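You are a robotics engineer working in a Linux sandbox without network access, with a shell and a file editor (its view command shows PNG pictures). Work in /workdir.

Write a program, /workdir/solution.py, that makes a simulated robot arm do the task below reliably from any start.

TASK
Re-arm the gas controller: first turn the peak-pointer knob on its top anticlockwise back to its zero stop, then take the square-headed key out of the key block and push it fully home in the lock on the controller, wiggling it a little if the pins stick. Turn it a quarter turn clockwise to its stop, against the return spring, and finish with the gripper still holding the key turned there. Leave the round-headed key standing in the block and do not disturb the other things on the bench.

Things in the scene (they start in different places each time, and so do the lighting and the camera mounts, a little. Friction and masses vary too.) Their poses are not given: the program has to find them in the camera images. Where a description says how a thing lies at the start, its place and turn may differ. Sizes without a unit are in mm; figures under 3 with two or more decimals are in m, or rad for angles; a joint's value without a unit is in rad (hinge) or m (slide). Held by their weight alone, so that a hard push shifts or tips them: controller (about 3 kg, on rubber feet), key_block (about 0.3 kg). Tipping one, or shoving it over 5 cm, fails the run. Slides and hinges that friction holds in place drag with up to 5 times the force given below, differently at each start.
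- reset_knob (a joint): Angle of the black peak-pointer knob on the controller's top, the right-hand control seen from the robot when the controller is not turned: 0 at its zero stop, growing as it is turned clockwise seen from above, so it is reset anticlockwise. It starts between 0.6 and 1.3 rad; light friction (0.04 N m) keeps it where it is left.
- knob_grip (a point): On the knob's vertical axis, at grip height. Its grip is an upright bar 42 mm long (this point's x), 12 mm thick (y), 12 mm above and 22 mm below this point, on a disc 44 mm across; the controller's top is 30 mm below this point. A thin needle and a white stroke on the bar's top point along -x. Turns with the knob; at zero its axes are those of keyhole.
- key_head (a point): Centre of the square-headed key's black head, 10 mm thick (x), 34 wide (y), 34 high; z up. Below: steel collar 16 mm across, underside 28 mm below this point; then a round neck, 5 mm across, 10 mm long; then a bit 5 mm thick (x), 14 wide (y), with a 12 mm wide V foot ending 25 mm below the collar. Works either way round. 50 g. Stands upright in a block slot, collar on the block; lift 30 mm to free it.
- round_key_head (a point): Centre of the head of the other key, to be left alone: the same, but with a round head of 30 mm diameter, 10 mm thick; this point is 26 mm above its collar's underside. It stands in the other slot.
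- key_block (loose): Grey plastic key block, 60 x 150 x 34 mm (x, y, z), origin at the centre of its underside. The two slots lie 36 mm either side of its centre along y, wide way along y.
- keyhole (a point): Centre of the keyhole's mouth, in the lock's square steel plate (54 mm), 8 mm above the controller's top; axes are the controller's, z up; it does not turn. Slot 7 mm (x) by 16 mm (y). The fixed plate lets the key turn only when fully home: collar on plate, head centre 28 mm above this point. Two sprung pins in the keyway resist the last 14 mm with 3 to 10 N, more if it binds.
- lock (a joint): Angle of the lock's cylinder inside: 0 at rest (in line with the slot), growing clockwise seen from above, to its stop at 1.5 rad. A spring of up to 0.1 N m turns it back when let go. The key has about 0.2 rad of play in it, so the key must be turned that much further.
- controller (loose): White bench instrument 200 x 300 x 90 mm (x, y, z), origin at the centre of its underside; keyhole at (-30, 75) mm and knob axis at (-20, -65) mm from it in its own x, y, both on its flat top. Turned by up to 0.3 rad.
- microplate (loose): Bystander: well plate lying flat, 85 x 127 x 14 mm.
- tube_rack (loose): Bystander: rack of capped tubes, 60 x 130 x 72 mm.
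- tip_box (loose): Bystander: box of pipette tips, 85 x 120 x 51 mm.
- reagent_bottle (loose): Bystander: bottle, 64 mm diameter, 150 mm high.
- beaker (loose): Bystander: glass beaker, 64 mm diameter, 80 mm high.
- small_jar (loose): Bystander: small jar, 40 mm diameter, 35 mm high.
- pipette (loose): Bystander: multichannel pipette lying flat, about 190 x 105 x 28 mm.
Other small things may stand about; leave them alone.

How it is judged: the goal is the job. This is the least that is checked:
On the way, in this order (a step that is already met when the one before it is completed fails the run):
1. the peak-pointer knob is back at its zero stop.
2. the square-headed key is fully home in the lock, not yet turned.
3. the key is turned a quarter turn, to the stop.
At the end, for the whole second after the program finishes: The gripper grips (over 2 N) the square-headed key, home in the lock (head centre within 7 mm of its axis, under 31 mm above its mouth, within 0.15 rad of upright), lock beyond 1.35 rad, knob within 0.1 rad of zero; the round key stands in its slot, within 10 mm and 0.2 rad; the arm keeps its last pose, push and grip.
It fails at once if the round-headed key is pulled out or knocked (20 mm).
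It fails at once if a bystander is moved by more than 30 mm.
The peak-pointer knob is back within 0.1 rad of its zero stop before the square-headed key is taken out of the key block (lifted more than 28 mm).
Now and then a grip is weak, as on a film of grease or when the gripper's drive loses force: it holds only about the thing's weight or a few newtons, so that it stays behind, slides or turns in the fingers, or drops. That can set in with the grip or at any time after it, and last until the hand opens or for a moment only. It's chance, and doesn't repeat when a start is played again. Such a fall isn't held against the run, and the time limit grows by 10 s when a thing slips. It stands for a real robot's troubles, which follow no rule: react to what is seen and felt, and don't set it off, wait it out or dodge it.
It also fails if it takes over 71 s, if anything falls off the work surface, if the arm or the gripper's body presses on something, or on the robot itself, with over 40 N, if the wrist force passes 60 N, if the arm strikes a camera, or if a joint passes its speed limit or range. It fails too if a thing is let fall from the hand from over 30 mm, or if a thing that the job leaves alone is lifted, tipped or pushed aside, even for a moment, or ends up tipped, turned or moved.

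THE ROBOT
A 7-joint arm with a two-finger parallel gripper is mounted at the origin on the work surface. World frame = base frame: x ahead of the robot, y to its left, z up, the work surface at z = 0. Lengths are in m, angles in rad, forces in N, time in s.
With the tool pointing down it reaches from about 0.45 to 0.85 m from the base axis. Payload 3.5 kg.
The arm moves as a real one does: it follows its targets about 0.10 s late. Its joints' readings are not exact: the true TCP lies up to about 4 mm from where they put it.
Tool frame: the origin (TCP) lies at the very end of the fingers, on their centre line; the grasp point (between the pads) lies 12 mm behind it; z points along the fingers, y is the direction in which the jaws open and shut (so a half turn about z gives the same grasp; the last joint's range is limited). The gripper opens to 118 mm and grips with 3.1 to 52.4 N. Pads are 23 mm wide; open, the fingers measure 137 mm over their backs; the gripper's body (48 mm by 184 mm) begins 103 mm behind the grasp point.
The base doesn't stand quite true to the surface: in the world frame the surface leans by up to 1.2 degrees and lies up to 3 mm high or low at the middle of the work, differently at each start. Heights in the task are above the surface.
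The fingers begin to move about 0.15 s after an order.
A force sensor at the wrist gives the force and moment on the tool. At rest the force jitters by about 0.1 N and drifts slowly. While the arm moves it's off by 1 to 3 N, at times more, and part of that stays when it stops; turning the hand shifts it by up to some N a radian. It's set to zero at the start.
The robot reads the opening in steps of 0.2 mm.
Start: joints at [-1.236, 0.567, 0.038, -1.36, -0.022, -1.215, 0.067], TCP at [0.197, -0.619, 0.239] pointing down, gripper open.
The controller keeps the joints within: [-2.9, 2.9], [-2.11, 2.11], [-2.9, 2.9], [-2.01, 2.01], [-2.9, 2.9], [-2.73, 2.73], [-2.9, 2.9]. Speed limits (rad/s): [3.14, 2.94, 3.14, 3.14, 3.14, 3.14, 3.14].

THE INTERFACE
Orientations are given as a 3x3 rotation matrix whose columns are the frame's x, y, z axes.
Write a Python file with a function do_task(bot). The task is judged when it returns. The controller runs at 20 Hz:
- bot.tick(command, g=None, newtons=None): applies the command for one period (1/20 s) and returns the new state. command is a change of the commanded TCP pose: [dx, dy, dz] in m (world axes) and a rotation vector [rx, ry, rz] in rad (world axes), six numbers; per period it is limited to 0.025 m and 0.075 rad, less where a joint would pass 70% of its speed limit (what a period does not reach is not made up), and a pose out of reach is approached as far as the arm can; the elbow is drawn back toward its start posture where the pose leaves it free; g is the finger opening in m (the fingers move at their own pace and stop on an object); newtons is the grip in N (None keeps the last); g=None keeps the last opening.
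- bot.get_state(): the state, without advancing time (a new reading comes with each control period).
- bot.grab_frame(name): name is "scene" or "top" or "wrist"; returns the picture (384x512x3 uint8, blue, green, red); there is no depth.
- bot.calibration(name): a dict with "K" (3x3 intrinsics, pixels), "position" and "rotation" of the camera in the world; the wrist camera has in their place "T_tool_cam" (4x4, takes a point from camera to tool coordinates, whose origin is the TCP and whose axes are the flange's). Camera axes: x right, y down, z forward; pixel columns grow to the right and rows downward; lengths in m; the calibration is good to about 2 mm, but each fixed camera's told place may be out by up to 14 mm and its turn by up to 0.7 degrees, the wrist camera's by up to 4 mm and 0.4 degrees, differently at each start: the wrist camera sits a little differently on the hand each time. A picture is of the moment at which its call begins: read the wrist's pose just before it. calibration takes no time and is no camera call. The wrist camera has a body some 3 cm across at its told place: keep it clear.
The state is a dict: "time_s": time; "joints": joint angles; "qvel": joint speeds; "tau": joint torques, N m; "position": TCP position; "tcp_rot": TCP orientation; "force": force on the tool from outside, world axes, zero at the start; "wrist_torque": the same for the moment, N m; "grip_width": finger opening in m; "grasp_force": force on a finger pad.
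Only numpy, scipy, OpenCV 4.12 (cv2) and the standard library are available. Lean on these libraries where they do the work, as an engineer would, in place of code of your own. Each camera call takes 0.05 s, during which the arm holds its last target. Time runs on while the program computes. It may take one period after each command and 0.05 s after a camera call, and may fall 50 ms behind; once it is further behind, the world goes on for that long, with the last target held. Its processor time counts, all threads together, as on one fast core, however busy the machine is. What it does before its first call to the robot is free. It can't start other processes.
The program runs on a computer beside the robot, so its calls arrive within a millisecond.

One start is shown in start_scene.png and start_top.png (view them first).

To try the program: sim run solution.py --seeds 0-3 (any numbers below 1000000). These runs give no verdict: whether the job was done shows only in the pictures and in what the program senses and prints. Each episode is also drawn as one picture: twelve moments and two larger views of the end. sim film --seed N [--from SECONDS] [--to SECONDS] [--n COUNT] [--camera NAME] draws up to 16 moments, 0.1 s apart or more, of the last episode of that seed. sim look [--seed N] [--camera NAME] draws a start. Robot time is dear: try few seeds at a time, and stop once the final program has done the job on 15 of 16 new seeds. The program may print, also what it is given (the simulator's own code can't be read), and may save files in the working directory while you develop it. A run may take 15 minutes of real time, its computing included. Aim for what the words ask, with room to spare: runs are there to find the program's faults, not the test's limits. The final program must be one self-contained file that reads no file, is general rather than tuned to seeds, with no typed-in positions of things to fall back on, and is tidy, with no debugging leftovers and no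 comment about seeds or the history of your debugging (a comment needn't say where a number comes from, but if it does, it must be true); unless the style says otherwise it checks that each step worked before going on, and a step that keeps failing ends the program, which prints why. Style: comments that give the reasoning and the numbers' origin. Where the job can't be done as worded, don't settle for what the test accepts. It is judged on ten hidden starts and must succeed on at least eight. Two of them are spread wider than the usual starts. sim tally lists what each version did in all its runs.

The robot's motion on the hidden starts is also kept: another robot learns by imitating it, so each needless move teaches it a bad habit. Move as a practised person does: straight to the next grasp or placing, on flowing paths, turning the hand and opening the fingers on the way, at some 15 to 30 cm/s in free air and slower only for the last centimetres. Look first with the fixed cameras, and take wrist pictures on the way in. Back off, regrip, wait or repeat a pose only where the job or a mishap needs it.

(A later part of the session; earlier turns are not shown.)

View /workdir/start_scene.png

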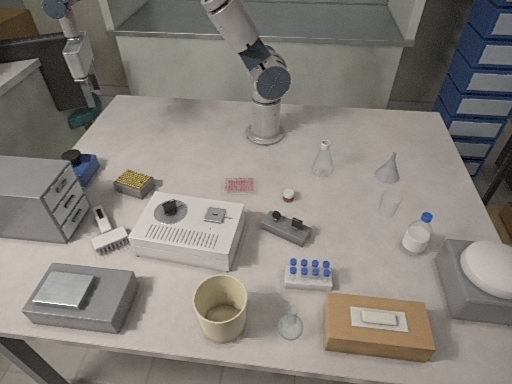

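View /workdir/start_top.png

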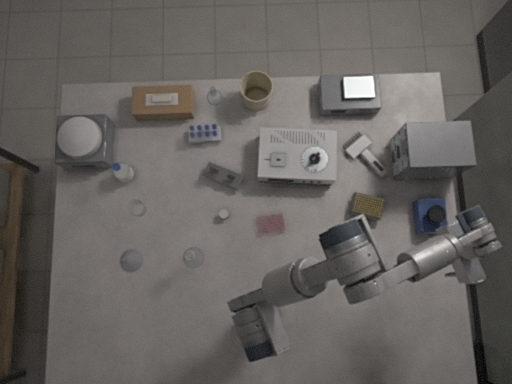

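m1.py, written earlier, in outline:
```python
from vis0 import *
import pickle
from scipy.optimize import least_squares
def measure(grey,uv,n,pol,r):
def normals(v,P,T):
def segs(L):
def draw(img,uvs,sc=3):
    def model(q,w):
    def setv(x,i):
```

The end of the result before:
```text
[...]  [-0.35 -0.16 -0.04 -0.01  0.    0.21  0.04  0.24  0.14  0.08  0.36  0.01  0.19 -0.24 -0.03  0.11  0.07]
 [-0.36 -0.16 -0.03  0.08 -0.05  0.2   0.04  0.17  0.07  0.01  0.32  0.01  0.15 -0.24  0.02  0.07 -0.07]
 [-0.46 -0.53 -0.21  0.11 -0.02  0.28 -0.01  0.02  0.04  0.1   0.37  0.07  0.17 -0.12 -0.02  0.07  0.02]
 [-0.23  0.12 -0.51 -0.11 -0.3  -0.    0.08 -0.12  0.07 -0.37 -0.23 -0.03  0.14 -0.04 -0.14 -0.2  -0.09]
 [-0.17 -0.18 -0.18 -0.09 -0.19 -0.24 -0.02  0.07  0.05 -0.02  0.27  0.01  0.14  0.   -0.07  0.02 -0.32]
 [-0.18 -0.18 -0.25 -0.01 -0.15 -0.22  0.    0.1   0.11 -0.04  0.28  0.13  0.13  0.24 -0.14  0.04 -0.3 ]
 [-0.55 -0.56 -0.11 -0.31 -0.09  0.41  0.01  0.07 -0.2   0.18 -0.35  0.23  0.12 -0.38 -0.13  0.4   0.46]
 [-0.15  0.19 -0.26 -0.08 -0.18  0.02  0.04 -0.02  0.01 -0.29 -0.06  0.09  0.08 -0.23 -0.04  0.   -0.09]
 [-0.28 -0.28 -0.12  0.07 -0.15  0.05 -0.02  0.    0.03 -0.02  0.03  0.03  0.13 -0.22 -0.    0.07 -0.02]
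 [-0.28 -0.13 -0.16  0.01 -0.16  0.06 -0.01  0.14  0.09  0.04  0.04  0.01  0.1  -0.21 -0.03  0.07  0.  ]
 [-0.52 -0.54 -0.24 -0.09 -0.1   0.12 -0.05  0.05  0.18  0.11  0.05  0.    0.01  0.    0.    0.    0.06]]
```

```bash
cd /workdir; cat > m2.py <<'E'
from m1 import *
cal={0:[1.12,-2.76,0.79,-4.57,0.38,1.46],8:[0.02,0.61,0.53,3.86,-0.24,-4.12],14:[0.95,-2.2,0.44,-1.99,-1.69,-0.39]}
def wview(d,s,i):
    tag,st,img=d['fr'][i];c=np.array(cal[s])/1000;T0=d['cw']['T_tool_cam'];R=st['tcp_rot']
    return View(img,d['cw']['K'],st['position']+R@(T0[:3,3]+c[:3]),R@Rotation.from_rotvec(c[3:]).as_matrix()@T0[:3,:3])
def R4(cx,cy,a,b,z,n,m):
    c=[(cx+a/2,cy+b/2,z),(cx+a/2,cy-b/2,z),(cx-a/2,cy-b/2,z),(cx-a/2,cy+b/2,z)]
    return [(c[i],c[(i+1)%4],(n,m)[i%2]) for i in range(4)]
def init(v,C):
    res=.002;c=np.array([C[0]-.25,C[1]-.25,.092])
    parts=[rect(0,0,.2,.3),circ(-.02,-.065,.052),rect(-.03,.075,.054,.054)];P,N=map(np.concatenate,zip(*parts));ya=C[2]+np.arange(-.1,.1,.01)
    S=sweep(field(v,c,res,(250,250),.02)**2,P,N,np.ones(len(P)),ya,res,2);k,i,j=np.unravel_index(S.argmax(),S.shape)
    return np.array([c[0]+i*res,c[1]+j*res,.09,0,0,ya[k]])
def X(x,P): return P@Rotation.from_rotvec(x[3:6]).as_matrix().T+x[:3]
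if __name__=='__main__':
  out=[]
  for s in cal:
    d=pickle.load(open(f'data/w{s}.pkl','rb'));v=wview(d,s,5);x=init(v,d['C'])
    P,T,I=segs(R4(0,0,200,300,0,30,20)+R4(-30,75,54,54,8,10,10)+R4(-30,75,7,16,8,6,3))
    for r in(6,4,2,2):
        uv,n=normals(v,X(x,P),X(x,T)-x[:3]);o,st=measure(cv2.GaussianBlur(v.grey,(0,0),.7),uv,n,0*I,r);uv+=o[:,None]*n
        x=least_squares(lambda x:np.r_[((v.project(X(x,P))-uv)*n).sum(1)*np.minimum(st/8,1),x[3:5]/.05],x,loss='cauchy',f_scale=r/5,x_scale=.001).x
    print(x*1000)
    r,q=np.mgrid[:880,:1280];U=v.project(X(x,np.stack([.11-r/4000,.16-q/4000,0*r],-1))).astype('f4')
    out.append(cv2.remap(v.img,U[...,0],U[...,1],cv2.INTER_CUBIC))
  cv2.imwrite('pics/a.png',np.vstack(out[:2]))
E
python3 m2.py
```

View /workdir/pics/a.png

```text
[ 644.03 -198.35   94.14    4.33  -23.29 -161.46]
[ 660.03 -185.91   91.88    1.17    6.83    6.34]
[650.38 -27.6   94.54   2.4  -14.7  206.83]
```

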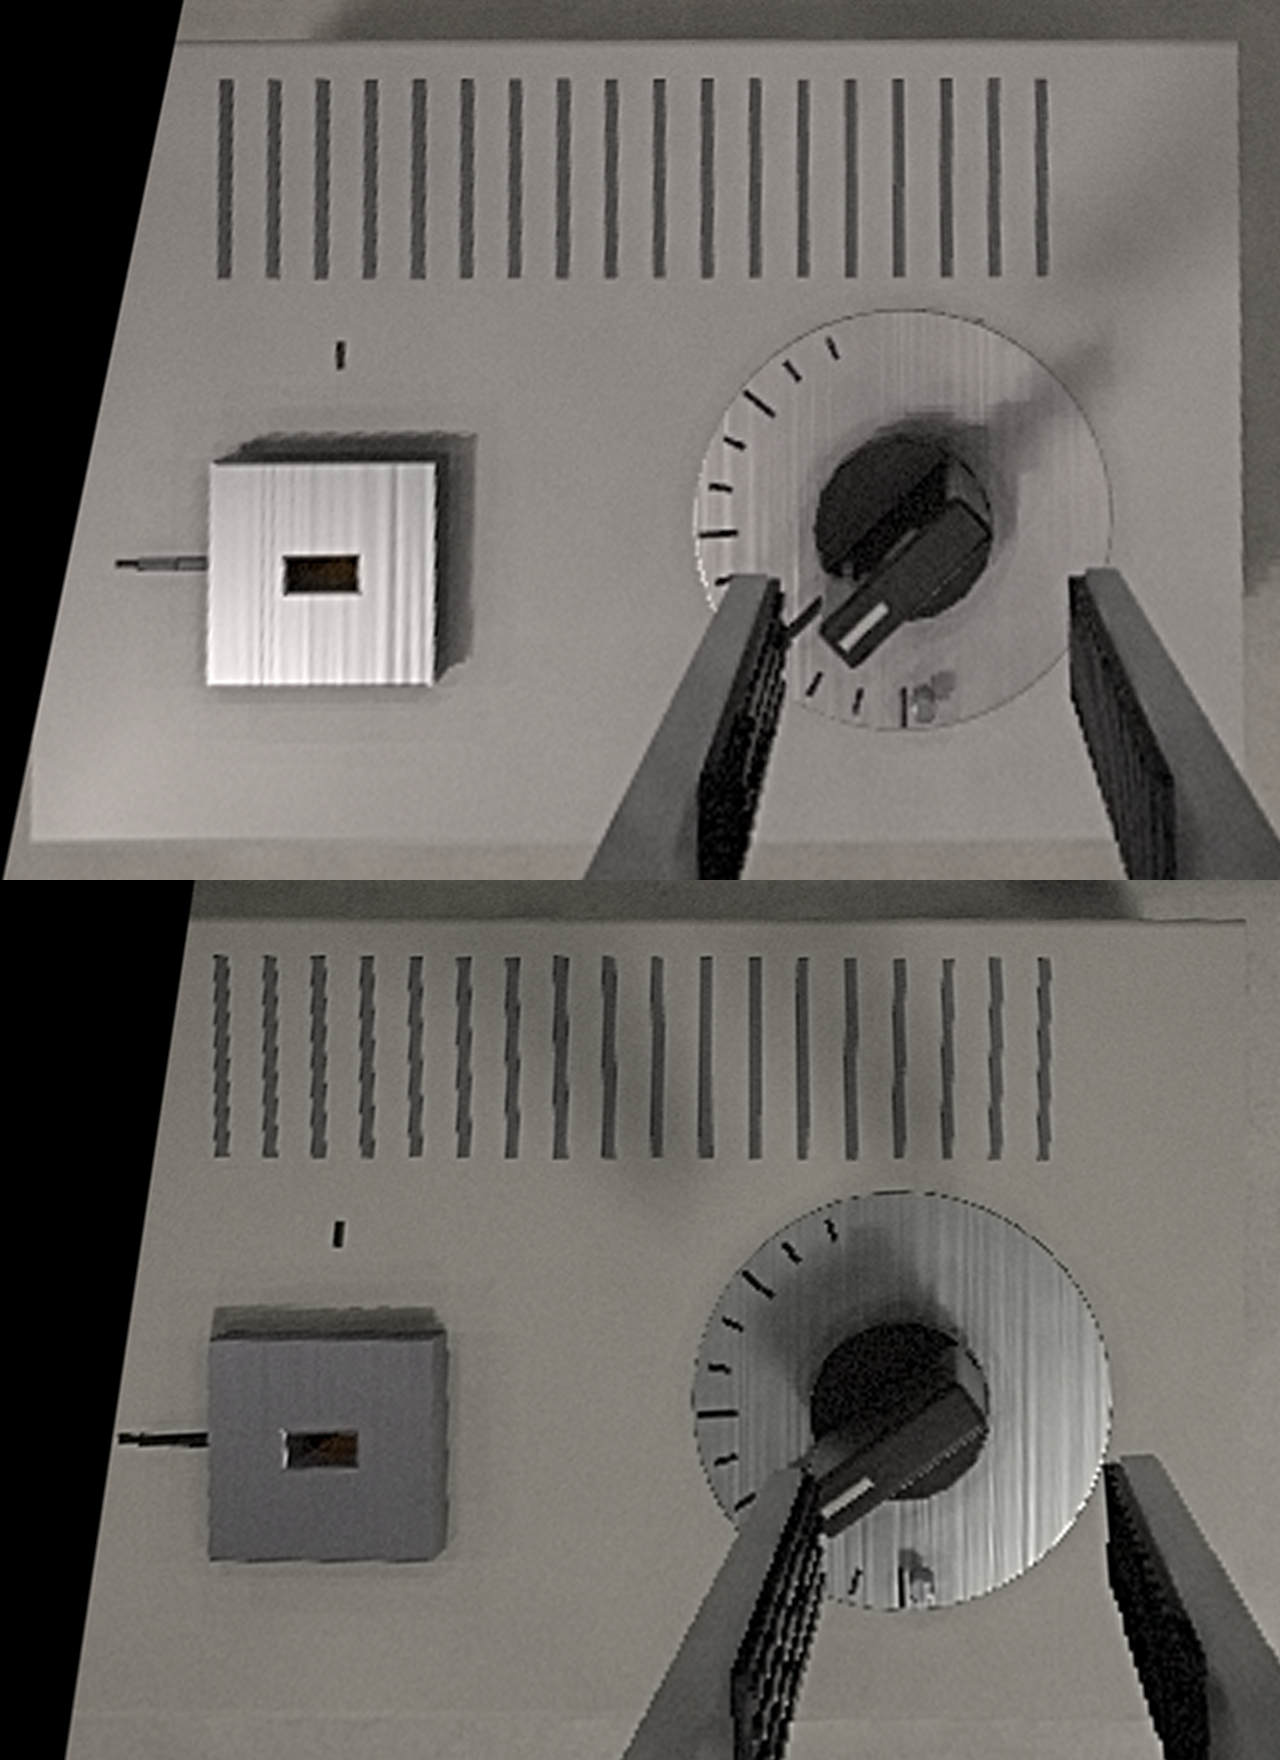

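```bash
cd /workdir; python3 - <<'E'
from m2 import *
d=pickle.load(open('data/w0.pkl','rb'))
for c,s in d['log'][30:150:2]+d['log'][-12:]: print(round(s['time_s'],2),(s['position']-c)*1000,s['force'],s['wrist_torque']*100,s['tcp_rot'][:2,2]*1000,round(s['grip_width']*1000,1),s['joints'][-1:])
out=[]
for s in cal:
    d=pickle.load(open(f'data/w{s}.pkl','rb'));row=[]
    e=pickle.load(open(f'data/s{s}.pkl','rb'));c=e['cscene']
    for v,h in [(View(e['scene'],c['K'],c['position'],c['rotation']),80)]+[(wview(d,s,i),200) for i in(7,8,9)]:
        u=v.project(np.r_[d['B'][:2],.04]);row.append(cv2.resize((255*(cv2.getRectSubPix(v.img,(h,h),tuple(u))/255.)**.7).astype('u1'),(450,450),interpolation=cv2.INTER_CUBIC))
    out.append(np.hstack(row))
cv2.imwrite('pics/a.png',np.vstack(out))
E
```

View /workdir/pics/a.png

```text
2.03 [-25.5  -19.14   3.99] [1.18 0.75 0.18] [ 3.27  0.75 -0.48] [ 6.47 -3.37] 117.9 [0.62]
2.13 [-23.46 -17.38   3.81] [-0.69  0.39  0.7 ] [ 2.84 -0.15 -0.63] [ 6.33 -3.04] 117.9 [0.67]
2.28 [-13.    -8.21   2.78] [1.55 2.15 0.02] [11.74 -7.78  1.31] [ 6.47 -1.55] 117.9 [0.71]
2.38 [-17.68 -13.48   3.37] [-1.54 -1.16 -0.49] [-3.81  7.19  0.38] [ 3.24 -3.26] 117.9 [0.74]
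2.48 [-13.6  -11.51   2.74] [-0.46 -0.04 -0.24] [ 1.32 -1.37  0.71] [ 3.48 -2.47] 117.9 [0.76]
2.58 [-8.93 -7.21  1.12] [-0.14  0.43  0.01] [ 4.36 -2.28  0.35] [ 1.7  -0.78] 117.9 [0.78]
2.68 [-4.54 -3.48  0.38] [-0.01  0.5  -0.66] [ 3.77 -2.12  0.07] [ 0.66 -0.52] 117.9 [0.8]
2.78 [-0.41 -0.04  0.24] [ 0.63  0.44 -0.87] [ 3.05 -1.36 -0.05] [ 0.63 -0.48] 117.9 [0.8]
2.88 [0.83 1.16 0.51] [-0.32 -0.18  0.01] [ 0.66  0.72 -0.32] [ 0.92 -0.53] 117.9 [0.8]
2.98 [1.25 1.48 0.8 ] [-0.06  0.3  -0.06] [3.21 0.03 0.24] [ 1.33 -0.87] 117.9 [0.8]
3.13 [ 0.24 -0.6   4.72] [-0.39 -0.04  0.  ] [-0.23  1.16  0.03] [ 0.37 -3.98] 117.9 [0.8]
3.23 [ 0.43 -0.93 11.74] [-0.43 -0.08  0.25] [2.2  4.48 0.41] [-0.08 -2.87] 112.8 [0.8]
3.33 [ 2.21 -1.55 15.49] [ 0.23 -0.45  0.02] [ 1.32 -0.12 -0.33] [ 4.4  -3.88] 92.8 [0.8]
3.43 [ 1.07 -0.89 14.76] [-0.47  0.27  0.93] [ 1.02  2.93 -0.06] [ 1.69 -2.34] 70.0 [0.8]
3.53 [ 0.41 -0.52 12.57] [ 0.43  0.24 -1.29] [2.11 2.01 0.57] [ 0.08 -1.45] 53.0 [0.8]
3.63 [ 0.04 -0.32  8.9 ] [-0.92 -0.05 -1.55] [1.27 0.53 0.01] [-0.73 -0.97] 50.4 [0.8]
3.73 [-0.21 -0.19  3.43] [-0.29  0.11 -0.56] [1.89 1.38 0.21] [-1.22 -0.66] 50.0 [0.79]
3.83 [-0.26 -0.17  0.14] [-0.2  -0.06 -0.26] [ 0.69  0.96 -0.01] [-1.16 -0.64] 50.0 [0.79]
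3.93 [-0.16 -0.23  0.18] [-0.38  0.11 -0.08] [ 0.89  1.43 -0.17] [-0.41 -0.95] 50.0 [0.79]
4.08 [-0.39 -0.17  0.14] [-0.36  0.02  0.03] [ 0.88  1.4  -0.22] [-0.51 -0.95] 50.0 [0.79]
4.18 [-0.4  -0.18 -0.53] [-0.17 -0.29 -0.05] [ 1.95  0.45 -0.24] [-0.53 -0.97] 50.0 [0.78]
4.28 [ 0.07  0.41 -1.86] [-0.5   0.25  0.01] [ 2.18  2.48 -0.62] [0.   0.17] 50.0 [0.74]
4.38 [ 0.84  1.37 -4.21] [-1.49  0.77 -0.43] [1.34 1.87 0.78] [-0.66  0.71] 50.0 [0.67]
4.48 [ 1.87  1.67 -4.98] [-0.73  0.62 -0.68] [2.22 2.53 1.29] [1.6  0.72] 50.0 [0.58]
4.58 [ 2.51  1.54 -4.95] [-0.53 -0.14 -0.37] [1.14 4.52 0.51] [3.63 0.5 ] 50.0 [0.47]
4.68 [ 2.46  1.58 -4.89] [-1.36 -1.57  0.4 ] [-0.72  3.12  1.38] [3.74 0.97] 50.0 [0.36]
4.78 [ 2.47  1.62 -4.77] [-1.48 -0.65 -0.39] [-0.64  4.15  0.93] [3.92 1.45] 50.0 [0.24]
4.88 [ 2.48  1.64 -4.52] [-0.81 -0.87  0.36] [0.24 4.68 1.2 ] [4.08 1.9 ] 50.0 [0.14]
4.98 [ 2.49  1.66 -4.14] [-0.54 -0.45  0.35] [-0.93  5.41  2.1 ] [4.22 2.29] 50.0 [0.05]
5.08 [ 2.5   1.66 -3.62] [-1.38 -0.5  -0.75] [-0.57  6.25  2.4 ] [4.37 2.59] 50.0 [-0.02]
5.18 [ 2.32  1.72 -3.19] [-1.35 -1.06 -0.35] [-0.43  3.37  2.26] [3.99 2.79] 50.0 [-0.06]
5.28 [ 1.42  1.88 -2.87] [-1.03 -0.43 -0.29] [0.73 4.36 0.74] [1.65 3.15] 50.0 [-0.07]
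5.38 [-0.4  -0.14 -2.21] [-1.42 -0.49  0.05] [-3.74  5.03  1.19] [-0.78  0.23] 50.0 [-0.08]
5.53 [-1.86 -2.92 -1.68] [-1.27 -0.84 -0.06] [-3.47  4.25  1.77] [-2.79  0.23] 50.0 [-0.08]
5.63 [ 0.02 -7.05 -0.27] [-2.14 -0.46 -0.39] [-3.67  6.41  1.48] [-1.32  0.08] 50.0 [-0.09]
5.73 [  2.16 -11.26   1.99] [-0.53 -1.58  1.35] [-5.77  5.2   0.35] [ 0.12 -0.84] 50.0 [-0.11]
5.83 [  2.68 -13.79   1.65] [-0.84 -1.62 -0.3 ] [-2.38  3.66  1.74] [ 0.63 -0.73] 50.0 [-0.14]
5.93 [  2.34 -17.37   1.45] [-0.17 -0.44  1.03] [-2.45  4.62  0.62] [-0.21 -1.81] 50.0 [-0.17]
6.03 [  1.79 -21.99   1.61] [-1.32 -1.43  0.39] [-5.57  6.7   0.72] [-0.98 -3.65] 50.0 [-0.2]
6.13 [  2.17 -24.23   1.64] [-2.47 -1.36  0.12] [-4.86  5.41  1.92] [-0.76 -2.95] 50.0 [-0.25]
6.23 [  2.79 -25.22   1.63] [-2.81 -1.82  0.36] [-4.    5.15  1.36] [-0.3  -1.16] 50.0 [-0.29]
6.33 [  3.18 -25.9    1.6 ] [-3.03 -2.25  1.36] [-5.17  3.9   1.06] [-0.04  0.91] 50.0 [-0.34]
6.43 [  3.44 -26.4    1.58] [-2.71 -1.51 -0.77] [-4.23  5.59  1.52] [-0.02  2.39] 50.0 [-0.39]
6.53 [  3.66 -27.09   1.63] [-3.44 -2.71  0.29] [-4.09  6.27  2.56] [-0.05  2.25] 50.0 [-0.43]
6.63 [  3.78 -27.29   1.66] [-1.98 -1.7  -0.19] [-4.81  5.95  2.56] [-0.15  2.36] 50.0 [-0.48]
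6.78 [  3.71 -23.27   2.07] [-1.61 -3.43 -0.12] [-14.66   2.87   2.92] [1.08 1.77] 50.0 [-0.54]
6.88 [  3.97 -27.38   1.06] [-0.68 -2.32  1.87] [-9.16  5.35  2.38] [-0.74  1.58] 50.0 [-0.58]
6.98 [  3.91 -25.88   1.19] [-1.19 -1.71  0.71] [-5.25  6.46  2.53] [-0.73  2.15] 50.0 [-0.62]
7.08 [  3.78 -24.22   1.43] [-1.41 -1.71  0.64] [-5.06  6.33  2.08] [-0.45  2.23] 50.0 [-0.66]
7.18 [  3.48 -22.47   1.43] [-2.15 -1.23  0.99] [-5.69  5.27  2.24] [-0.61  2.23] 50.0 [-0.7]
7.33 [  1.72 -12.66   1.47] [-1.17 -1.53 -0.04] [2.18 7.25 2.08] [-0.51  2.75] 50.0 [-0.75]
7.43 [  2.94 -17.5    1.1 ] [-1.59 -2.06  0.08] [-12.36   3.59   2.46] [-0.14  0.95] 50.0 [-0.78]
7.53 [  2.5  -14.36   0.76] [-1.18 -1.4  -0.27] [-5.48  5.6   2.54] [-0.35  1.49] 50.0 [-0.8]
7.63 [ 1.54 -9.94  0.75] [-1.68 -2.3  -0.38] [-6.74  5.14  3.46] [-0.19  1.7 ] 50.0 [-0.83]
7.73 [-0.04 -4.59  0.72] [-1.66 -1.38  0.22] [-6.14  5.11  2.29] [-0.22  1.7 ] 50.0 [-0.85]
7.83 [-1.78 -0.3   0.62] [-1.21 -1.46  0.15] [-1.8   4.53  2.43] [-0.14 -0.56] 50.0 [-0.87]
7.93 [-2.38 -0.02  0.94] [-1.29 -1.78  0.01] [-5.9   6.12  2.62] [ 0.05 -1.89] 50.0 [-0.88]
8.03 [-1.1  -0.72  2.02] [-1.2  -2.68  0.03] [-8.15  4.11  2.39] [ 2.21 -1.08] 50.0 [-0.88]
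8.18 [-0.67 -1.52  2.31] [-1.14 -2.44  0.08] [-8.74  3.75  2.77] [ 0.9  -0.42] 50.0 [-0.89]
8.28 [-0.66 -3.78  7.3 ] [-1.01 -2.57  0.46] [-9.36  5.44  3.08] [1.76 0.77] 50.0 [-0.89]
11.43 [-3.38 11.48  0.43] [-0.61 -3.97 -1.31] [-14.7    0.56   1.42] [0.13 2.96] 10.0 [-1.46]
11.48 [-4.63 13.79  0.44] [-1.59 -1.7  -1.25] [-3.94  7.07  2.51] [-0.85  3.31] 10.0 [-1.47]
11.53 [-4.54 13.89  1.03] [-1.53 -2.61 -0.33] [-5.21  5.33  2.52] [-0.34  3.47] 10.0 [-1.48]
11.58 [-3.53 12.17  1.42] [-1.45 -2.2  -0.04] [-8.63  3.24  3.24] [0.9  3.62] 10.0 [-1.49]
11.63 [-2.54  9.6   1.31] [-1.05 -3.37  1.33] [-10.17   2.5    2.7 ] [1.3  3.87] 10.0 [-1.5]
11.68 [-1.72  6.79  0.89] [-0.94 -3.73  0.93] [-12.16   1.97   2.09] [0.96 4.17] 10.0 [-1.51]
11.73 [-0.89  3.7   0.46] [-0.22 -3.73  0.26] [-13.62   3.27   2.63] [0.38 3.69] 10.0 [-1.51]
11.78 [-0.19  1.54  0.19] [-0.63 -3.03 -0.05] [-9.08  2.09  2.2 ] [0.08 3.46] 10.0 [-1.52]
11.83 [0.01 0.44 0.17] [-1.21 -2.73 -0.23] [-9.36  3.15  2.11] [-0.08  2.93] 10.0 [-1.52]
11.88 [-0.06 -0.32  0.37] [-1.25 -2.78 -0.16] [-8.45  3.86  2.7 ] [-0.08  2.18] 10.0 [-1.52]
11.93 [-0.21 -1.12  0.52] [-0.5  -2.65  0.09] [-6.24  3.61  2.58] [-0.09  1.4 ] 10.0 [-1.52]
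11.98 [-0.34 -1.92  0.67] [-0.85 -2.43  0.07] [-8.09  5.16  2.39] [-0.04  0.6 ] 10.0 [-1.52]
```

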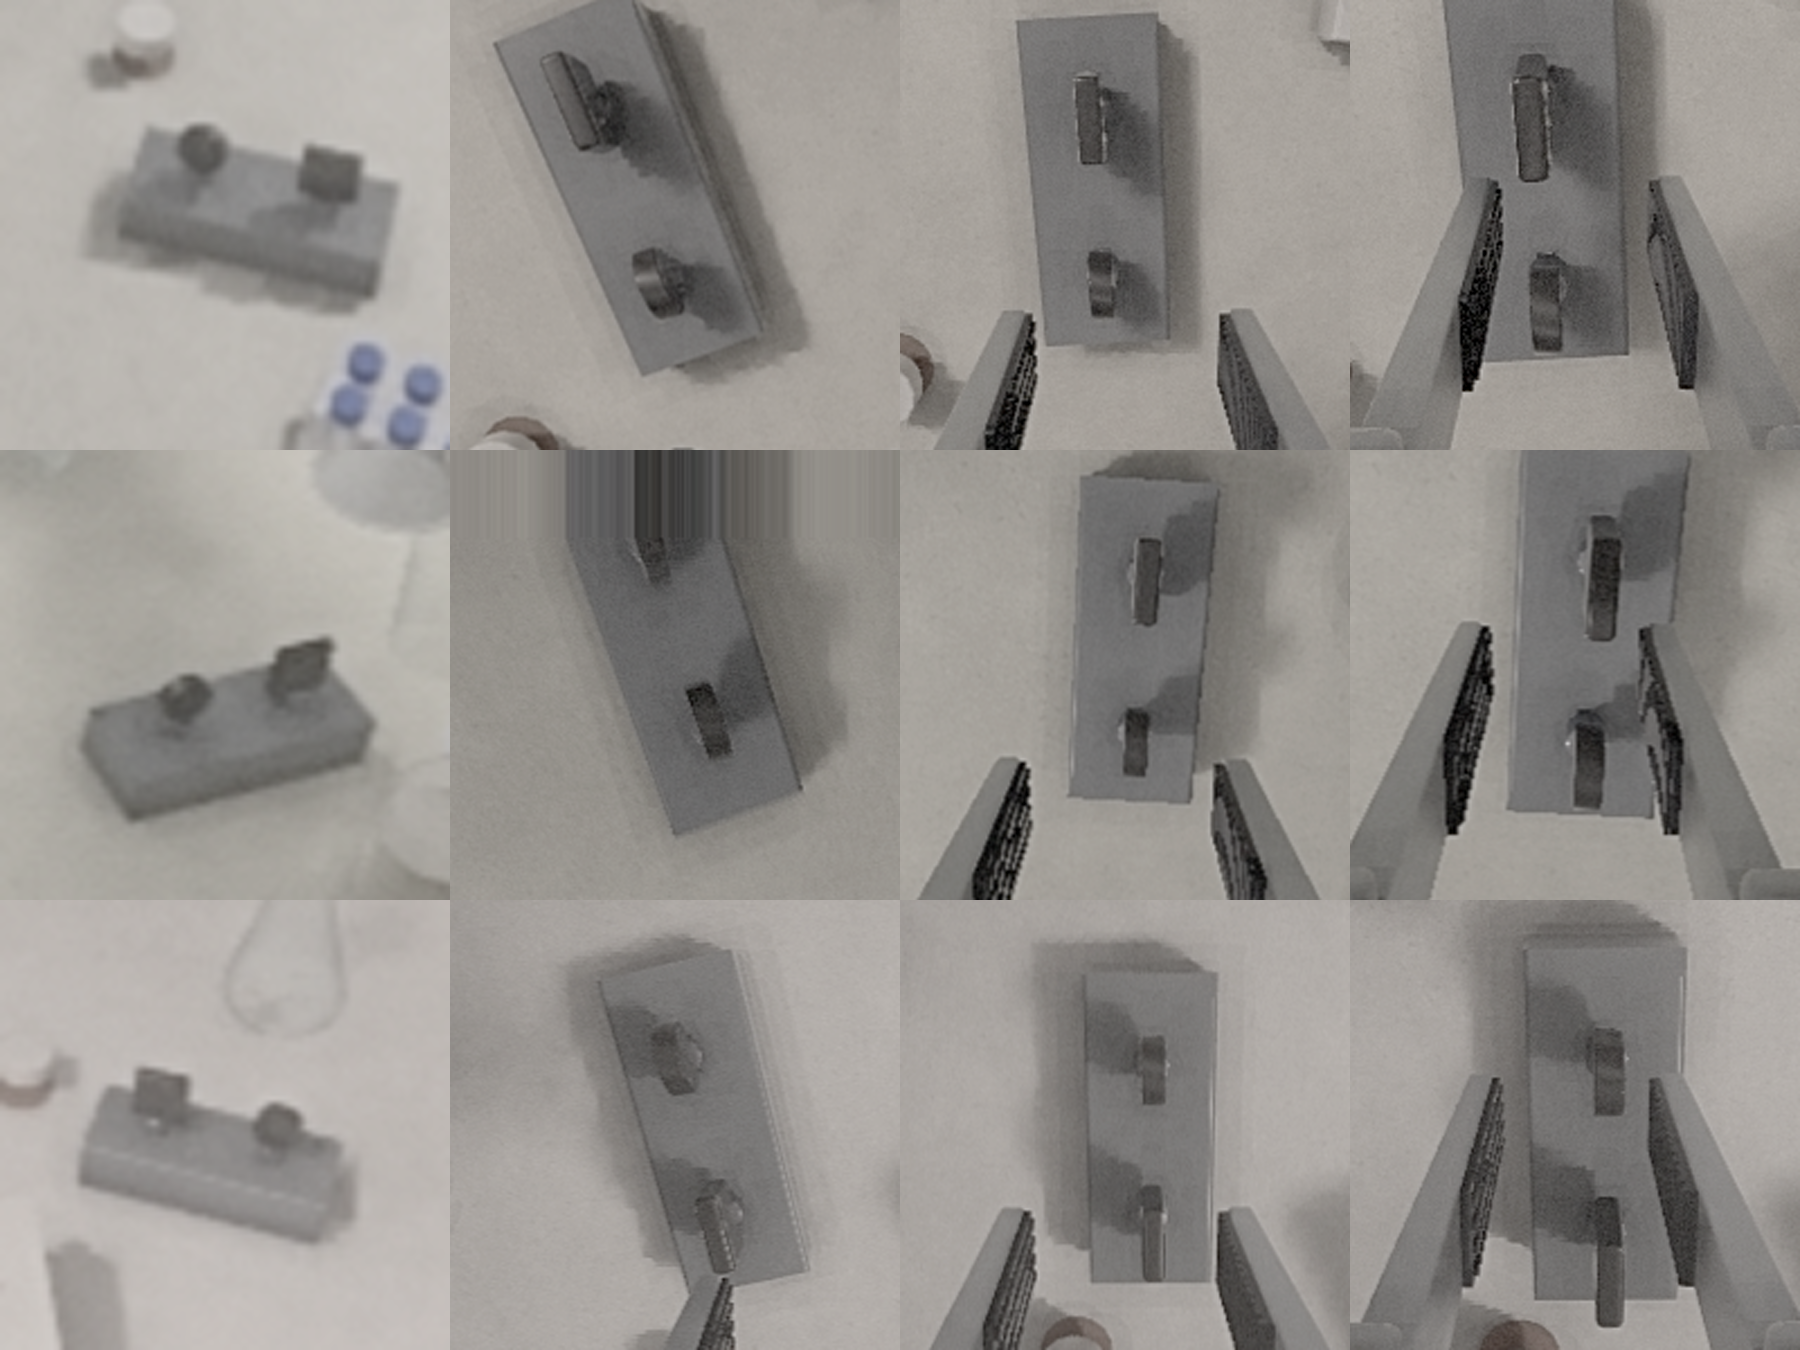

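```bash
cd /workdir; cat > p_vision.py <<'E'
"""Re-arm the gas controller: zero the knob, move the square-headed key to the lock, turn it.

The fixed cameras place the controller and the key block to a few centimetres.  On the way in,
edge models are fitted to wrist pictures, with the wrist camera calibrated against the fingers it
sees; what is measured is thus the target relative to the fingers, and the errors of the joint
readings and of the camera mount drop out.  Contacts are made under force and torque watch.

Units are m, rad, N and s, except that shapes are written in mm.  Poses are 4x4 matrices.
"""
import cv2
import numpy as np
from scipy.spatial.transform import Rotation

cv2.setNumThreads(1)  # all threads' processor time counts, so more of them gain nothing

MM = 1e-3
UP = np.array([0.0, 0.0, 1.0])


class Failure(Exception):
    """A step cannot be done; the message says why."""


# ------------------------------------------------------------------------------------ geometry

def turn(rotvec):
    return Rotation.from_rotvec(rotvec).as_matrix()


def turn_between(a, b):
    """Rotation vector (world axes) that takes orientation a to orientation b."""
    return Rotation.from_matrix(b[:3, :3] @ a[:3, :3].T).as_rotvec()


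def pose(position=(0, 0, 0), rotation=np.eye(3), yaw=0.0):
    result = np.eye(4)
    result[:3, :3] = rotation @ turn(yaw * UP)
    result[:3, 3] = position
    return result


def apply(frame, points):
    return points @ frame[:3, :3].T + frame[:3, 3]


def difference(a, b):
    """Shift and rotation vector (world axes) that take pose a to pose b."""
    return np.r_[b[:3, 3] - a[:3, 3], turn_between(a, b)]


def displaced(frame, change):
    return pose(frame[:3, 3] + change[:3], turn(change[3:]) @ frame[:3, :3])


def yaw_of(frame):
    return np.arctan2(frame[1, 0] - frame[0, 1], frame[0, 0] + frame[1, 1])


def raised(frame, height):
    return pose(height * UP) @ frame


inverse = np.linalg.inv


# -------------------------------------------------------------------------------------- shapes
# An edge model has one row per sample: point (3), direction (3), and 1 if the edge is known to be
# darker on its right-hand side (a dark shape is traced clockwise), 0 if it may go either way, as
# on steel, which is black or white depending on the glare.

def line(a, b, step=3.0, dark=True):
    a, b = np.asarray(a, float), np.asarray(b, float)
    length = np.linalg.norm(b - a)
    count = max(1, int(length / step))
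    rows = np.empty((count, 7))
    rows[:, :3] = (a + (np.arange(count)[:, None] + 1) / (count + 1) * (b - a)) * MM
    rows[:, 3:6] = (b - a) / length
    rows[:, 6] = dark
    return rows


def loop(corners, step=3.0, dark=True):
    return np.vstack([line(a, b, step, dark) for a, b in zip(corners, np.roll(corners, -1, 0))])


def rectangle(x, y, z, size_x, size_y):
    return np.array([(x + i * size_x / 2, y + j * size_y / 2, z)
                     for i, j in ((1, 1), (1, -1), (-1, -1), (-1, 1))])


def circle(x, y, z, radius, count):
    angle = np.linspace(0, -2 * np.pi, count, endpoint=False)
    return np.c_[x + radius * np.cos(angle), y + radius * np.sin(angle), np.full(count, z)]


def box(xs, ys, zs):
    return np.array([(x, y, z) for x in xs for y in ys for z in zs], float)


# The controller's frame is put at the centre of its top.  Outline, plate and knob are from the
# task sheet; the dial (radius 52) and the 18 vents were measured in rectified wrist pictures.
CONTROLLER_HEIGHT = 0.090
KNOB_GRIP = pose((-0.020, -0.065, 0.030))
KEYHOLE = pose((-0.030, 0.075, 0.008))
OUTLINE = loop(rectangle(0, 0, 0, 200, 300), 8, dark=False)
DIAL = loop(circle(-20, -65, 1, 52, 80), 5, dark=False)
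PLATE = loop(rectangle(-30, 75, 8, 54, 54), 2.5, dark=False)
KNOB_DISC = loop(circle(-20, -65, 6, 22, 36), 5)
VENTS = np.vstack([loop(rectangle(65, y, 0, 50, 3), 8) for y in range(-100, 105, 12)])

# The block's frame is put at the centre of its top, with the square-headed key on the +y side.
BLOCK_HEIGHT = 0.034
BLOCK_TOP = rectangle(0, 0, 0, 60, 150)
BLOCK_BODY = box((-30, 30), (-75, 75), (-34, 0))
SQUARE_HEAD = box((-5, 5), (-17, 17), (-17, 17))
ROUND_HEAD = np.vstack([circle(0, 0, x, 15, 16)[:, ::-1] for x in (-5, 5)])
HEADS_IN_BLOCK = (SQUARE_HEAD + (0, 36, 28), ROUND_HEAD + (0, -36, 26))
KEY_IN_BLOCK = pose((0, 0.036, 0.028))
KEY_HOME = KEYHOLE @ pose((0, 0, 0.028))
BIT_LENGTH = 0.025  # collar to foot


def hand_edges(width):
    """Edges of the pads, fingers and gripper body in the tool frame.

    The figures come from a joint fit to wrist pictures taken at several openings.
    """
    edges = [line((24, -24, -125), (24, 24, -125))]
    for side, face in ((-1, 0.4), (1, -0.2)):  # the two pads' treads differ
        for ends in (((10.1, face, -2.3), (-10.1, face, -2.3)),
                     ((-10.1, face, -2.3), (-10.1, face, -62.7)),
                     ((-10.1, 2.8, -62.7), (10.1, 2.8, -62.7)),
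                     ((10.1, 2.8, -62.7), (10.1, 2.8, -2.3)),
                     ((10.6, 9.0, 0), (10.6, 2.8, 0)),
                     ((10.6, 10.9, -85), (10.6, 9.0, 0)),
                     ((-10.6, 2.8, -66), (-10.6, 2.8, -78))):
            ends = (np.array(ends) + (0, width / MM / 2, 0)) * (1, side, 1)
            edges.append(line(*ends[::-side], step=1.5))
    return np.vstack(edges)


def hand_solids(width):
    """Boxes (tool frame) that cover the fingers, their carriages and the body with a margin."""
    half = width / MM / 2
    solids = [box((0, 26), (-92, 92), (-135, -122))]
    for side in (-1, 1):
        solids.append(box((-12, 12), (half - 1, half + 12), (-110, 1)) * (1, side, 1))
        solids.append(box((-12, 18), (half, half + 50), (-125, -98)) * (1, side, 1))
    return solids


# -------------------------------------------------------------------------------------- vision

class View:
    """A picture, the camera's pose when it was taken, and which pixels are hidden."""

    def __init__(self, picture, intrinsics, camera):
        grey = cv2.cvtColor(picture, cv2.COLOR_BGR2GRAY).astype(np.float32)
        self.grey = cv2.GaussianBlur(grey, (0, 0), 0.7)
        self.hidden = np.zeros(grey.shape, np.uint8)
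        self.eye = camera[:3, 3]
        self.matrix = intrinsics @ camera[:3, :3].T

    def project(self, points):
        p = (points - self.eye) @ self.matrix.T
        return p[..., :2] / p[..., 2:]

    def on_plane(self, points, height):
        """Where the lines of sight through the points meet a level plane."""
        rays = points - self.eye
        return self.eye + rays * (height - self.eye[2]) / rays[..., 2:]

    def sample(self, pixels):
        return cv2.remap(self.grey, pixels.astype(np.float32), None, cv2.INTER_CUBIC,
                         borderMode=cv2.BORDER_REPLICATE)

    def hide(self, frame, solid):
        pixels = np.rint(self.project(apply(frame, solid * MM))).astype(np.int32)
        cv2.fillConvexPoly(self.hidden, cv2.convexHull(pixels), 1)

    def sees(self, pixels):
        hidden = cv2.remap(self.hidden, pixels.astype(np.float32).reshape(1, -1, 2), None,
                           cv2.INTER_NEAREST, borderValue=1)
        return hidden.reshape(pixels.shape[:-1]) == 0

    def silhouette(self, frame, solid, step):
        """Edge model of a dark convex solid's outline as seen from here."""
        pixels = self.project(apply(frame, solid * MM)).astype(np.float32)
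        return loop(solid[cv2.convexHull(pixels, returnPoints=False).ravel()], step)

    def profiles(self, frame, edges, reach):
        """Brightness steps (grey levels a pixel) across the visible edges, `reach` pixels each way."""
        points = apply(frame, edges[:, :3])
        pixels = self.project(points)
        along = self.project(points + 1e-4 * edges[:, 3:6] @ frame[:3, :3].T) - pixels
        normals = along[:, ::-1] * (1, -1) / np.linalg.norm(along, axis=1, keepdims=True)
        offsets = np.arange(-reach - 1, reach + 1.1, 0.5)
        grey = self.sample(pixels[:, None] + offsets[:, None] * normals[:, None])
        steps = grey[:, 2:] - grey[:, :-2]
        steps = np.where(edges[:, 6:] > 0, steps, np.abs(steps))
        seen = self.sees(pixels)
        return points[seen], normals[seen], offsets[1:-1], steps[seen]


EDGE_STEP = 3.0  # grey levels a pixel: weaker steps are taken for noise


def search(view, guess, model, span, turns, cell, count=1):
    """Best places of an edge model within `span` (x, y) of a guess, as (score, pose) pairs.

    The picture is resampled as a plan at the guess's height and its gradient directions are
    correlated with the model's, for each of `turns`.  The score is 1 for a perfect match.
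    """
    size = np.rint(np.array(span) / cell).astype(int)
    edges = model(guess)
    power = 1 if edges[:, 6].all() else 2  # doubling the angle drops the edges' sign
    centre = guess[:3, 3]
    stencils = []
    for angle in turns:
        frame = guess @ pose(yaw=angle)
        a, b = ((view.on_plane(apply(frame, p), centre[2]) - centre) @ (1, 1j, 0) / cell
                for p in (edges[:, :3], edges[:, :3] + 1e-4 * edges[:, 3:6]))
        stencils.append((np.rint([a.imag, a.real]).astype(int),
                         (1j * (b - a) / np.abs(b - a)) ** power / len(edges)))
    margin = np.max([np.abs(cells).max(1) for cells, _ in stencils], 0)
    half = size + margin[::-1]
    warp = view.matrix @ np.c_[(cell, 0, 0), (0, cell, 0), centre - np.r_[half, 0] * cell - view.eye]
    grey, hidden = (cv2.warpPerspective(image, warp, tuple(2 * half + 1), borderValue=1,
                                        flags=cv2.INTER_LINEAR | cv2.WARP_INVERSE_MAP)
                    for image in (view.grey, view.hidden))
    grey = cv2.GaussianBlur(np.log(grey + 10), (0, 0), 0.6)  # the log evens out the lighting
    slope = (cv2.Sobel(grey, -1, 1, 0) + 1j * cv2.Sobel(grey, -1, 0, 1)) / 8
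    slope[cv2.dilate(hidden, np.ones((5, 5))) > 0] = 0
    field = (slope / np.hypot(np.abs(slope), 0.025)) ** power
    scores = []
    for cells, values in stencils:
        kernel = np.zeros(2 * margin + 1, np.complex64)
        np.add.at(kernel, tuple(cells), values)
        scores.append(sum(cv2.matchTemplate(np.float32(part(field)), np.float32(part(kernel)),
                                            cv2.TM_CCORR) for part in (np.real, np.imag)))
    scores = np.array(scores)
    found, apart = [], int(0.06 / cell)
    for _ in range(count):
        k, row, column = np.unravel_index(scores.argmax(), scores.shape)
        shift = np.r_[(column, row) - size, 0] * cell
        found.append((scores.max(), pose(shift) @ guess @ pose(yaw=turns[k])))
        scores[:, max(row - apart, 0):row + apart, max(column - apart, 0):column + apart] = -1
    return found


def fit(view, guess, model, spread, reaches=(4, 3, 2, 1.5)):
    """Refine a pose by drawing the model's edges onto the picture's (robust Gauss-Newton).

    `spread` is how far the guess may be off along (mm) and about (mrad) its own axes; `reaches`
    is the search range in pixels for each round.  Returns the pose and the share of the visible
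    model that ends up within a pixel of an edge.
    """
    stiffness = np.kron(np.eye(2), guess[:3, :3].T) / (np.array(spread)[:, None] * MM)
    frame, edges = guess, model(guess)
    for reach in reaches:
        points, normals, offsets, steps = view.profiles(frame, edges, reach)
        if len(points) < 8:
            return guess, 0.0
        before, here, after = steps[:, :-2], steps[:, 1:-1], steps[:, 2:]
        peaks = here * ((here > before) & (here >= after) & (here > EDGE_STEP))
        best = np.arange(len(points)), (peaks * np.exp(-0.5 * (offsets[1:-1] / reach) ** 2)).argmax(1)
        bend = np.maximum((2 * here - before - after)[best], 1e-6)
        gap = offsets[1:-1][best[1]] + 0.25 * np.clip((after - before)[best] / bend, -1, 1)
        trust = np.minimum(peaks[best] / (3 * EDGE_STEP), 1) / 0.5  # a clear edge: 0.5 pixel
        pull = np.einsum("nij,nj->ni", view.project(points[:, None] + 1e-5 * np.eye(3))
                         - view.project(points)[:, None], normals) / 1e-5
        jacobian = np.c_[pull, np.cross(points - frame[:3, 3], pull)]
        prior, change = stiffness @ difference(frame, guess), np.zeros(6)
        for scale in (reach, reach / 2, reach / 4):
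            weight = trust / np.hypot(1, (gap - jacobian @ change) / scale)
            change = np.linalg.lstsq(np.r_[jacobian * weight[:, None], stiffness],
                                     np.r_[gap * weight, prior], rcond=None)[0]
        frame = displaced(frame, change)
    return frame, np.mean((trust > 0) & (np.abs(gap - jacobian @ change) < 1))


def heads_model(view, block):
    return np.vstack([view.silhouette(block, head, 2.5) for head in HEADS_IN_BLOCK])


def block_model(view, block):
    """The block's top edges and both heads; an edge above a side in view may go either way."""
    top = loop(BLOCK_TOP)
    outward = np.cross(UP, top[:, 3:6])
    top[:, 6] = np.sum((apply(inverse(block), view.eye) - top[:, :3]) * outward, 1) < 0
    return np.vstack([top, heads_model(view, block)])


def heads_match(view, block):
    """How well (0 to 1) the two heads' outlines match with the square one on the +y side."""
    steps = view.profiles(block, heads_model(view, block), 0)[3].max(1)
    return np.sum(steps / np.hypot(steps, 2 * EDGE_STEP)) / max(len(steps), 1)


def survey(top, scene):
    """Rough poses of the controller and the key block from the fixed cameras.

    Also returns by how much the chosen slot matches the square head better than the other.
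    """
    middle, span = np.array([0.6, 0.0]), (0.32, 0.62)  # all the bench ahead that the arm reaches
    [(score, controller)] = search(top, pose(np.r_[middle, CONTROLLER_HEIGHT]),
                                   lambda _: np.vstack([OUTLINE, DIAL, PLATE, KNOB_DISC]),
                                   span, np.arange(-0.6, 0.61, 0.06), 0.004)
    if score < 0.3:
        raise Failure("the controller is not to be seen")
    # From above, several things pass for a dark 60 x 150 bar; the scene camera, which sees the
    # heads from the side, tells which of them carries the keys, and in which order.
    found = []
    for bar_score, bar in search(top, pose(np.r_[middle, BLOCK_HEIGHT]), lambda _: loop(BLOCK_TOP),
                                 span, np.arange(-1.5, 1.6, 0.12), 0.005, count=6):
        def model(frame):
            return np.vstack([scene.silhouette(frame, BLOCK_BODY, 5), heads_model(scene, frame)])
        ways = []
        for way in (bar, bar @ pose(yaw=np.pi)):
            [(score, block)] = search(scene, way, model, (0.06, 0.06), (-0.1, 0, 0.1), 0.003)
            block, _ = fit(scene, block, model, (5, 5, 5, 10, 10, 100), (2, 1.5))
            ways.append((heads_match(scene, block), score, pose(bar[:3, 3], yaw=yaw_of(block))))
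        worse, (match, score, block) = sorted(ways, key=lambda way: way[0])
        found.append(((bar_score + score + match) / 3, block, match - worse[0]))
    score, block, lead = max(found, key=lambda entry: entry[0])
    DBG('survey', np.sort([f[0] for f in found])[::-1][:3], lead)
    if score < 0.4:
        raise Failure("the key block is not to be seen")
    return controller, block, lead


def calibrate_mount(picture, calibration, width):
    """The wrist camera's true pose in the tool frame, from where it sees the fingers."""
    told = calibration["T_tool_cam"]
    view = View(picture, calibration["K"], told)
    edges = hand_edges(width)
    edges[:, :3] -= told[:3, 3]  # so that the fit's turns are about the camera
    guess = pose(told[:3, 3])
    # The spreads are about half the task sheet's limits of 4 mm and 0.4 degrees.
    seen, support = fit(view, guess, lambda _: edges, (2, 2, 2, 3, 3, 3), (12, 8, 8, 4, 2, 2))
    DBG('mount', support, difference(told, guess @ inverse(seen) @ told) * 1000)
    if support < 0.5:
        raise Failure("the wrist camera does not see the fingers")
    return guess @ inverse(seen) @ told


def locate_controller(view, guess, span=0.0):
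    """The controller's pose in a wrist picture, or None; `span` is how far off the guess may be."""
    if span:
        [(_, guess)] = search(view, guess, lambda _: np.vstack([OUTLINE, DIAL, PLATE, KNOB_DISC, VENTS[::3]]),
                              (span, span), np.arange(-0.09, 0.1, 0.03), 0.003)
    found, support = fit(view, guess, lambda _: np.vstack([OUTLINE, DIAL, PLATE, VENTS]),
                         (5, 5, 5, 15, 15, 50), (5, 4, 3, 2, 1.5))
    DBG('ctrl', support, difference(np.eye(4), found) * 1000, (found @ KEYHOLE)[:3, 3] * 1000)
    return found if support > 0.55 else None


def locate_block(view, guess, span=0.0):
    """The key block's pose in a wrist picture, or None.  Its lean is kept as in the guess."""
    if span:
        [(_, guess)] = search(view, guess, lambda frame: np.vstack([view.silhouette(frame, BLOCK_BODY, 3), heads_model(view, frame)]),
                              (span, span), np.arange(-0.12, 0.13, 0.04), 0.002)
    found, support = fit(view, guess, lambda frame: block_model(view, frame), (4, 4, 2, 3, 3, 50))
    DBG('block', support, found[:3, 3] * 1000, yaw_of(found), heads_match(view, found), heads_match(view, found @ pose(yaw=np.pi)))
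    return found if support > 0.45 else None


def pointer_angle(view, hub, angles, radii, flank, sign):
    """Direction about the hub's z in which a thin radial mark lies, and its contrast.

    The mark is brighter (sign 1) or darker (-1) than what lies `flank` to either side of it.
    """
    spots = np.exp(1j * angles)[:, None, None] * (radii[:, None] + 1j * flank * np.array([0, -1, 1]))
    pixels = view.project(apply(hub, np.stack([spots.real, spots.imag, 0 * spots.real], -1)))
    grey = sign * view.sample(pixels.reshape(len(angles), -1, 2)).reshape(spots.shape)
    contrast = np.mean((grey[..., 0] - grey[..., 1:].max(-1)) * view.sees(pixels[..., 0, :]), 1)
    near = np.abs(angles - angles[contrast.argmax()]) < 0.2
    weights = np.maximum(contrast - contrast.max() / 2, 1e-9) * near
    return np.average(angles, weights=weights), contrast.max()


def knob_angle(view, controller):
    """The knob's angle clockwise from zero, or None.

    It is read from the white stroke, which pictures show from 7 to 18 mm out on the bar's top.
    """
    hub = controller @ KNOB_GRIP @ pose((0, 0, 0.012), yaw=np.pi)
    angle, contrast = pointer_angle(view, hub, np.arange(-1.8, 0.4, 0.01),
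                                    np.linspace(8, 17, 10) * MM, 3.5 * MM, 1)
    DBG('knob', -angle, contrast)
    return -angle if contrast > 12 else None
E
cat > t1.py <<'E'
import builtins,pickle,time,numpy as np
np.set_printoptions(precision=2,suppress=True,linewidth=200)
builtins.DBG=lambda *a:print('   ',*[round(float(x),3) if isinstance(x,(float,np.floating)) else x for x in a])
from p_vision import *
def fixed(d,n): c=d['c'+n];return View(d[n],c['K'],pose(c['position'],c['rotation']))
for s in range(16):
    d=pickle.load(open(f'data/s{s}.pkl','rb'));t=time.time()
    C,B,lead=survey(fixed(d,'top'),fixed(d,'scene'));print(s,C[:2,3],B[:2,3],round(yaw_of(B),2),round(time.time()-t,2))
    M=calibrate_mount(d['wrist'],d['cwrist'],d['s']['grip_width'])
    if s in(0,8,14):
        for i,(tag,st,img) in enumerate(pickle.load(open(f'data/w{s}.pkl','rb'))['fr']):
            T=pose(st['position'],st['tcp_rot']);v=View(img,d['cwrist']['K'],T@M);t=time.time()
            for b in hand_solids(st['grip_width']):v.hide(T,b)
            if i in(2,3,4,5,6,12,13):
                c=locate_controller(v,C,.045*(i==2));C=C if c is None else c
                if i<7:knob_angle(v,C)
            if i==7: B=pose(B[:3,3],C[:3,:3],yaw_of(B)-yaw_of(C));B[2,3]-=apply(inverse(C),B[:3,3])[2]+.056;print(B[2,3])
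            if i in(7,8,9,10):
                c=locate_block(v,B,.04*(i==7));B=B if c is None else c
            if time.time()-t>.02:print('     t',i,time.time()-t)
E
OPENBLAS_NUM_THREADS=1 python3 t1.py
```

```text
Traceback (most recent call last):
  File "/workdir/t1.py", line 8, in <module>
    C,B,lead=survey(fixed(d,'top'),fixed(d,'scene'));print(s,C[:2,3],B[:2,3],round(yaw_of(B),2),round(time.time()-t,2))
             ~~~~~~^^^^^^^^^^^^^^^^^^^^^^^^^^^^^^^^^
  File "/workdir/p_vision.py", line 310, in survey
    raise Failure("the controller is not to be seen")
p_vision.Failure: the controller is not to be seen
```

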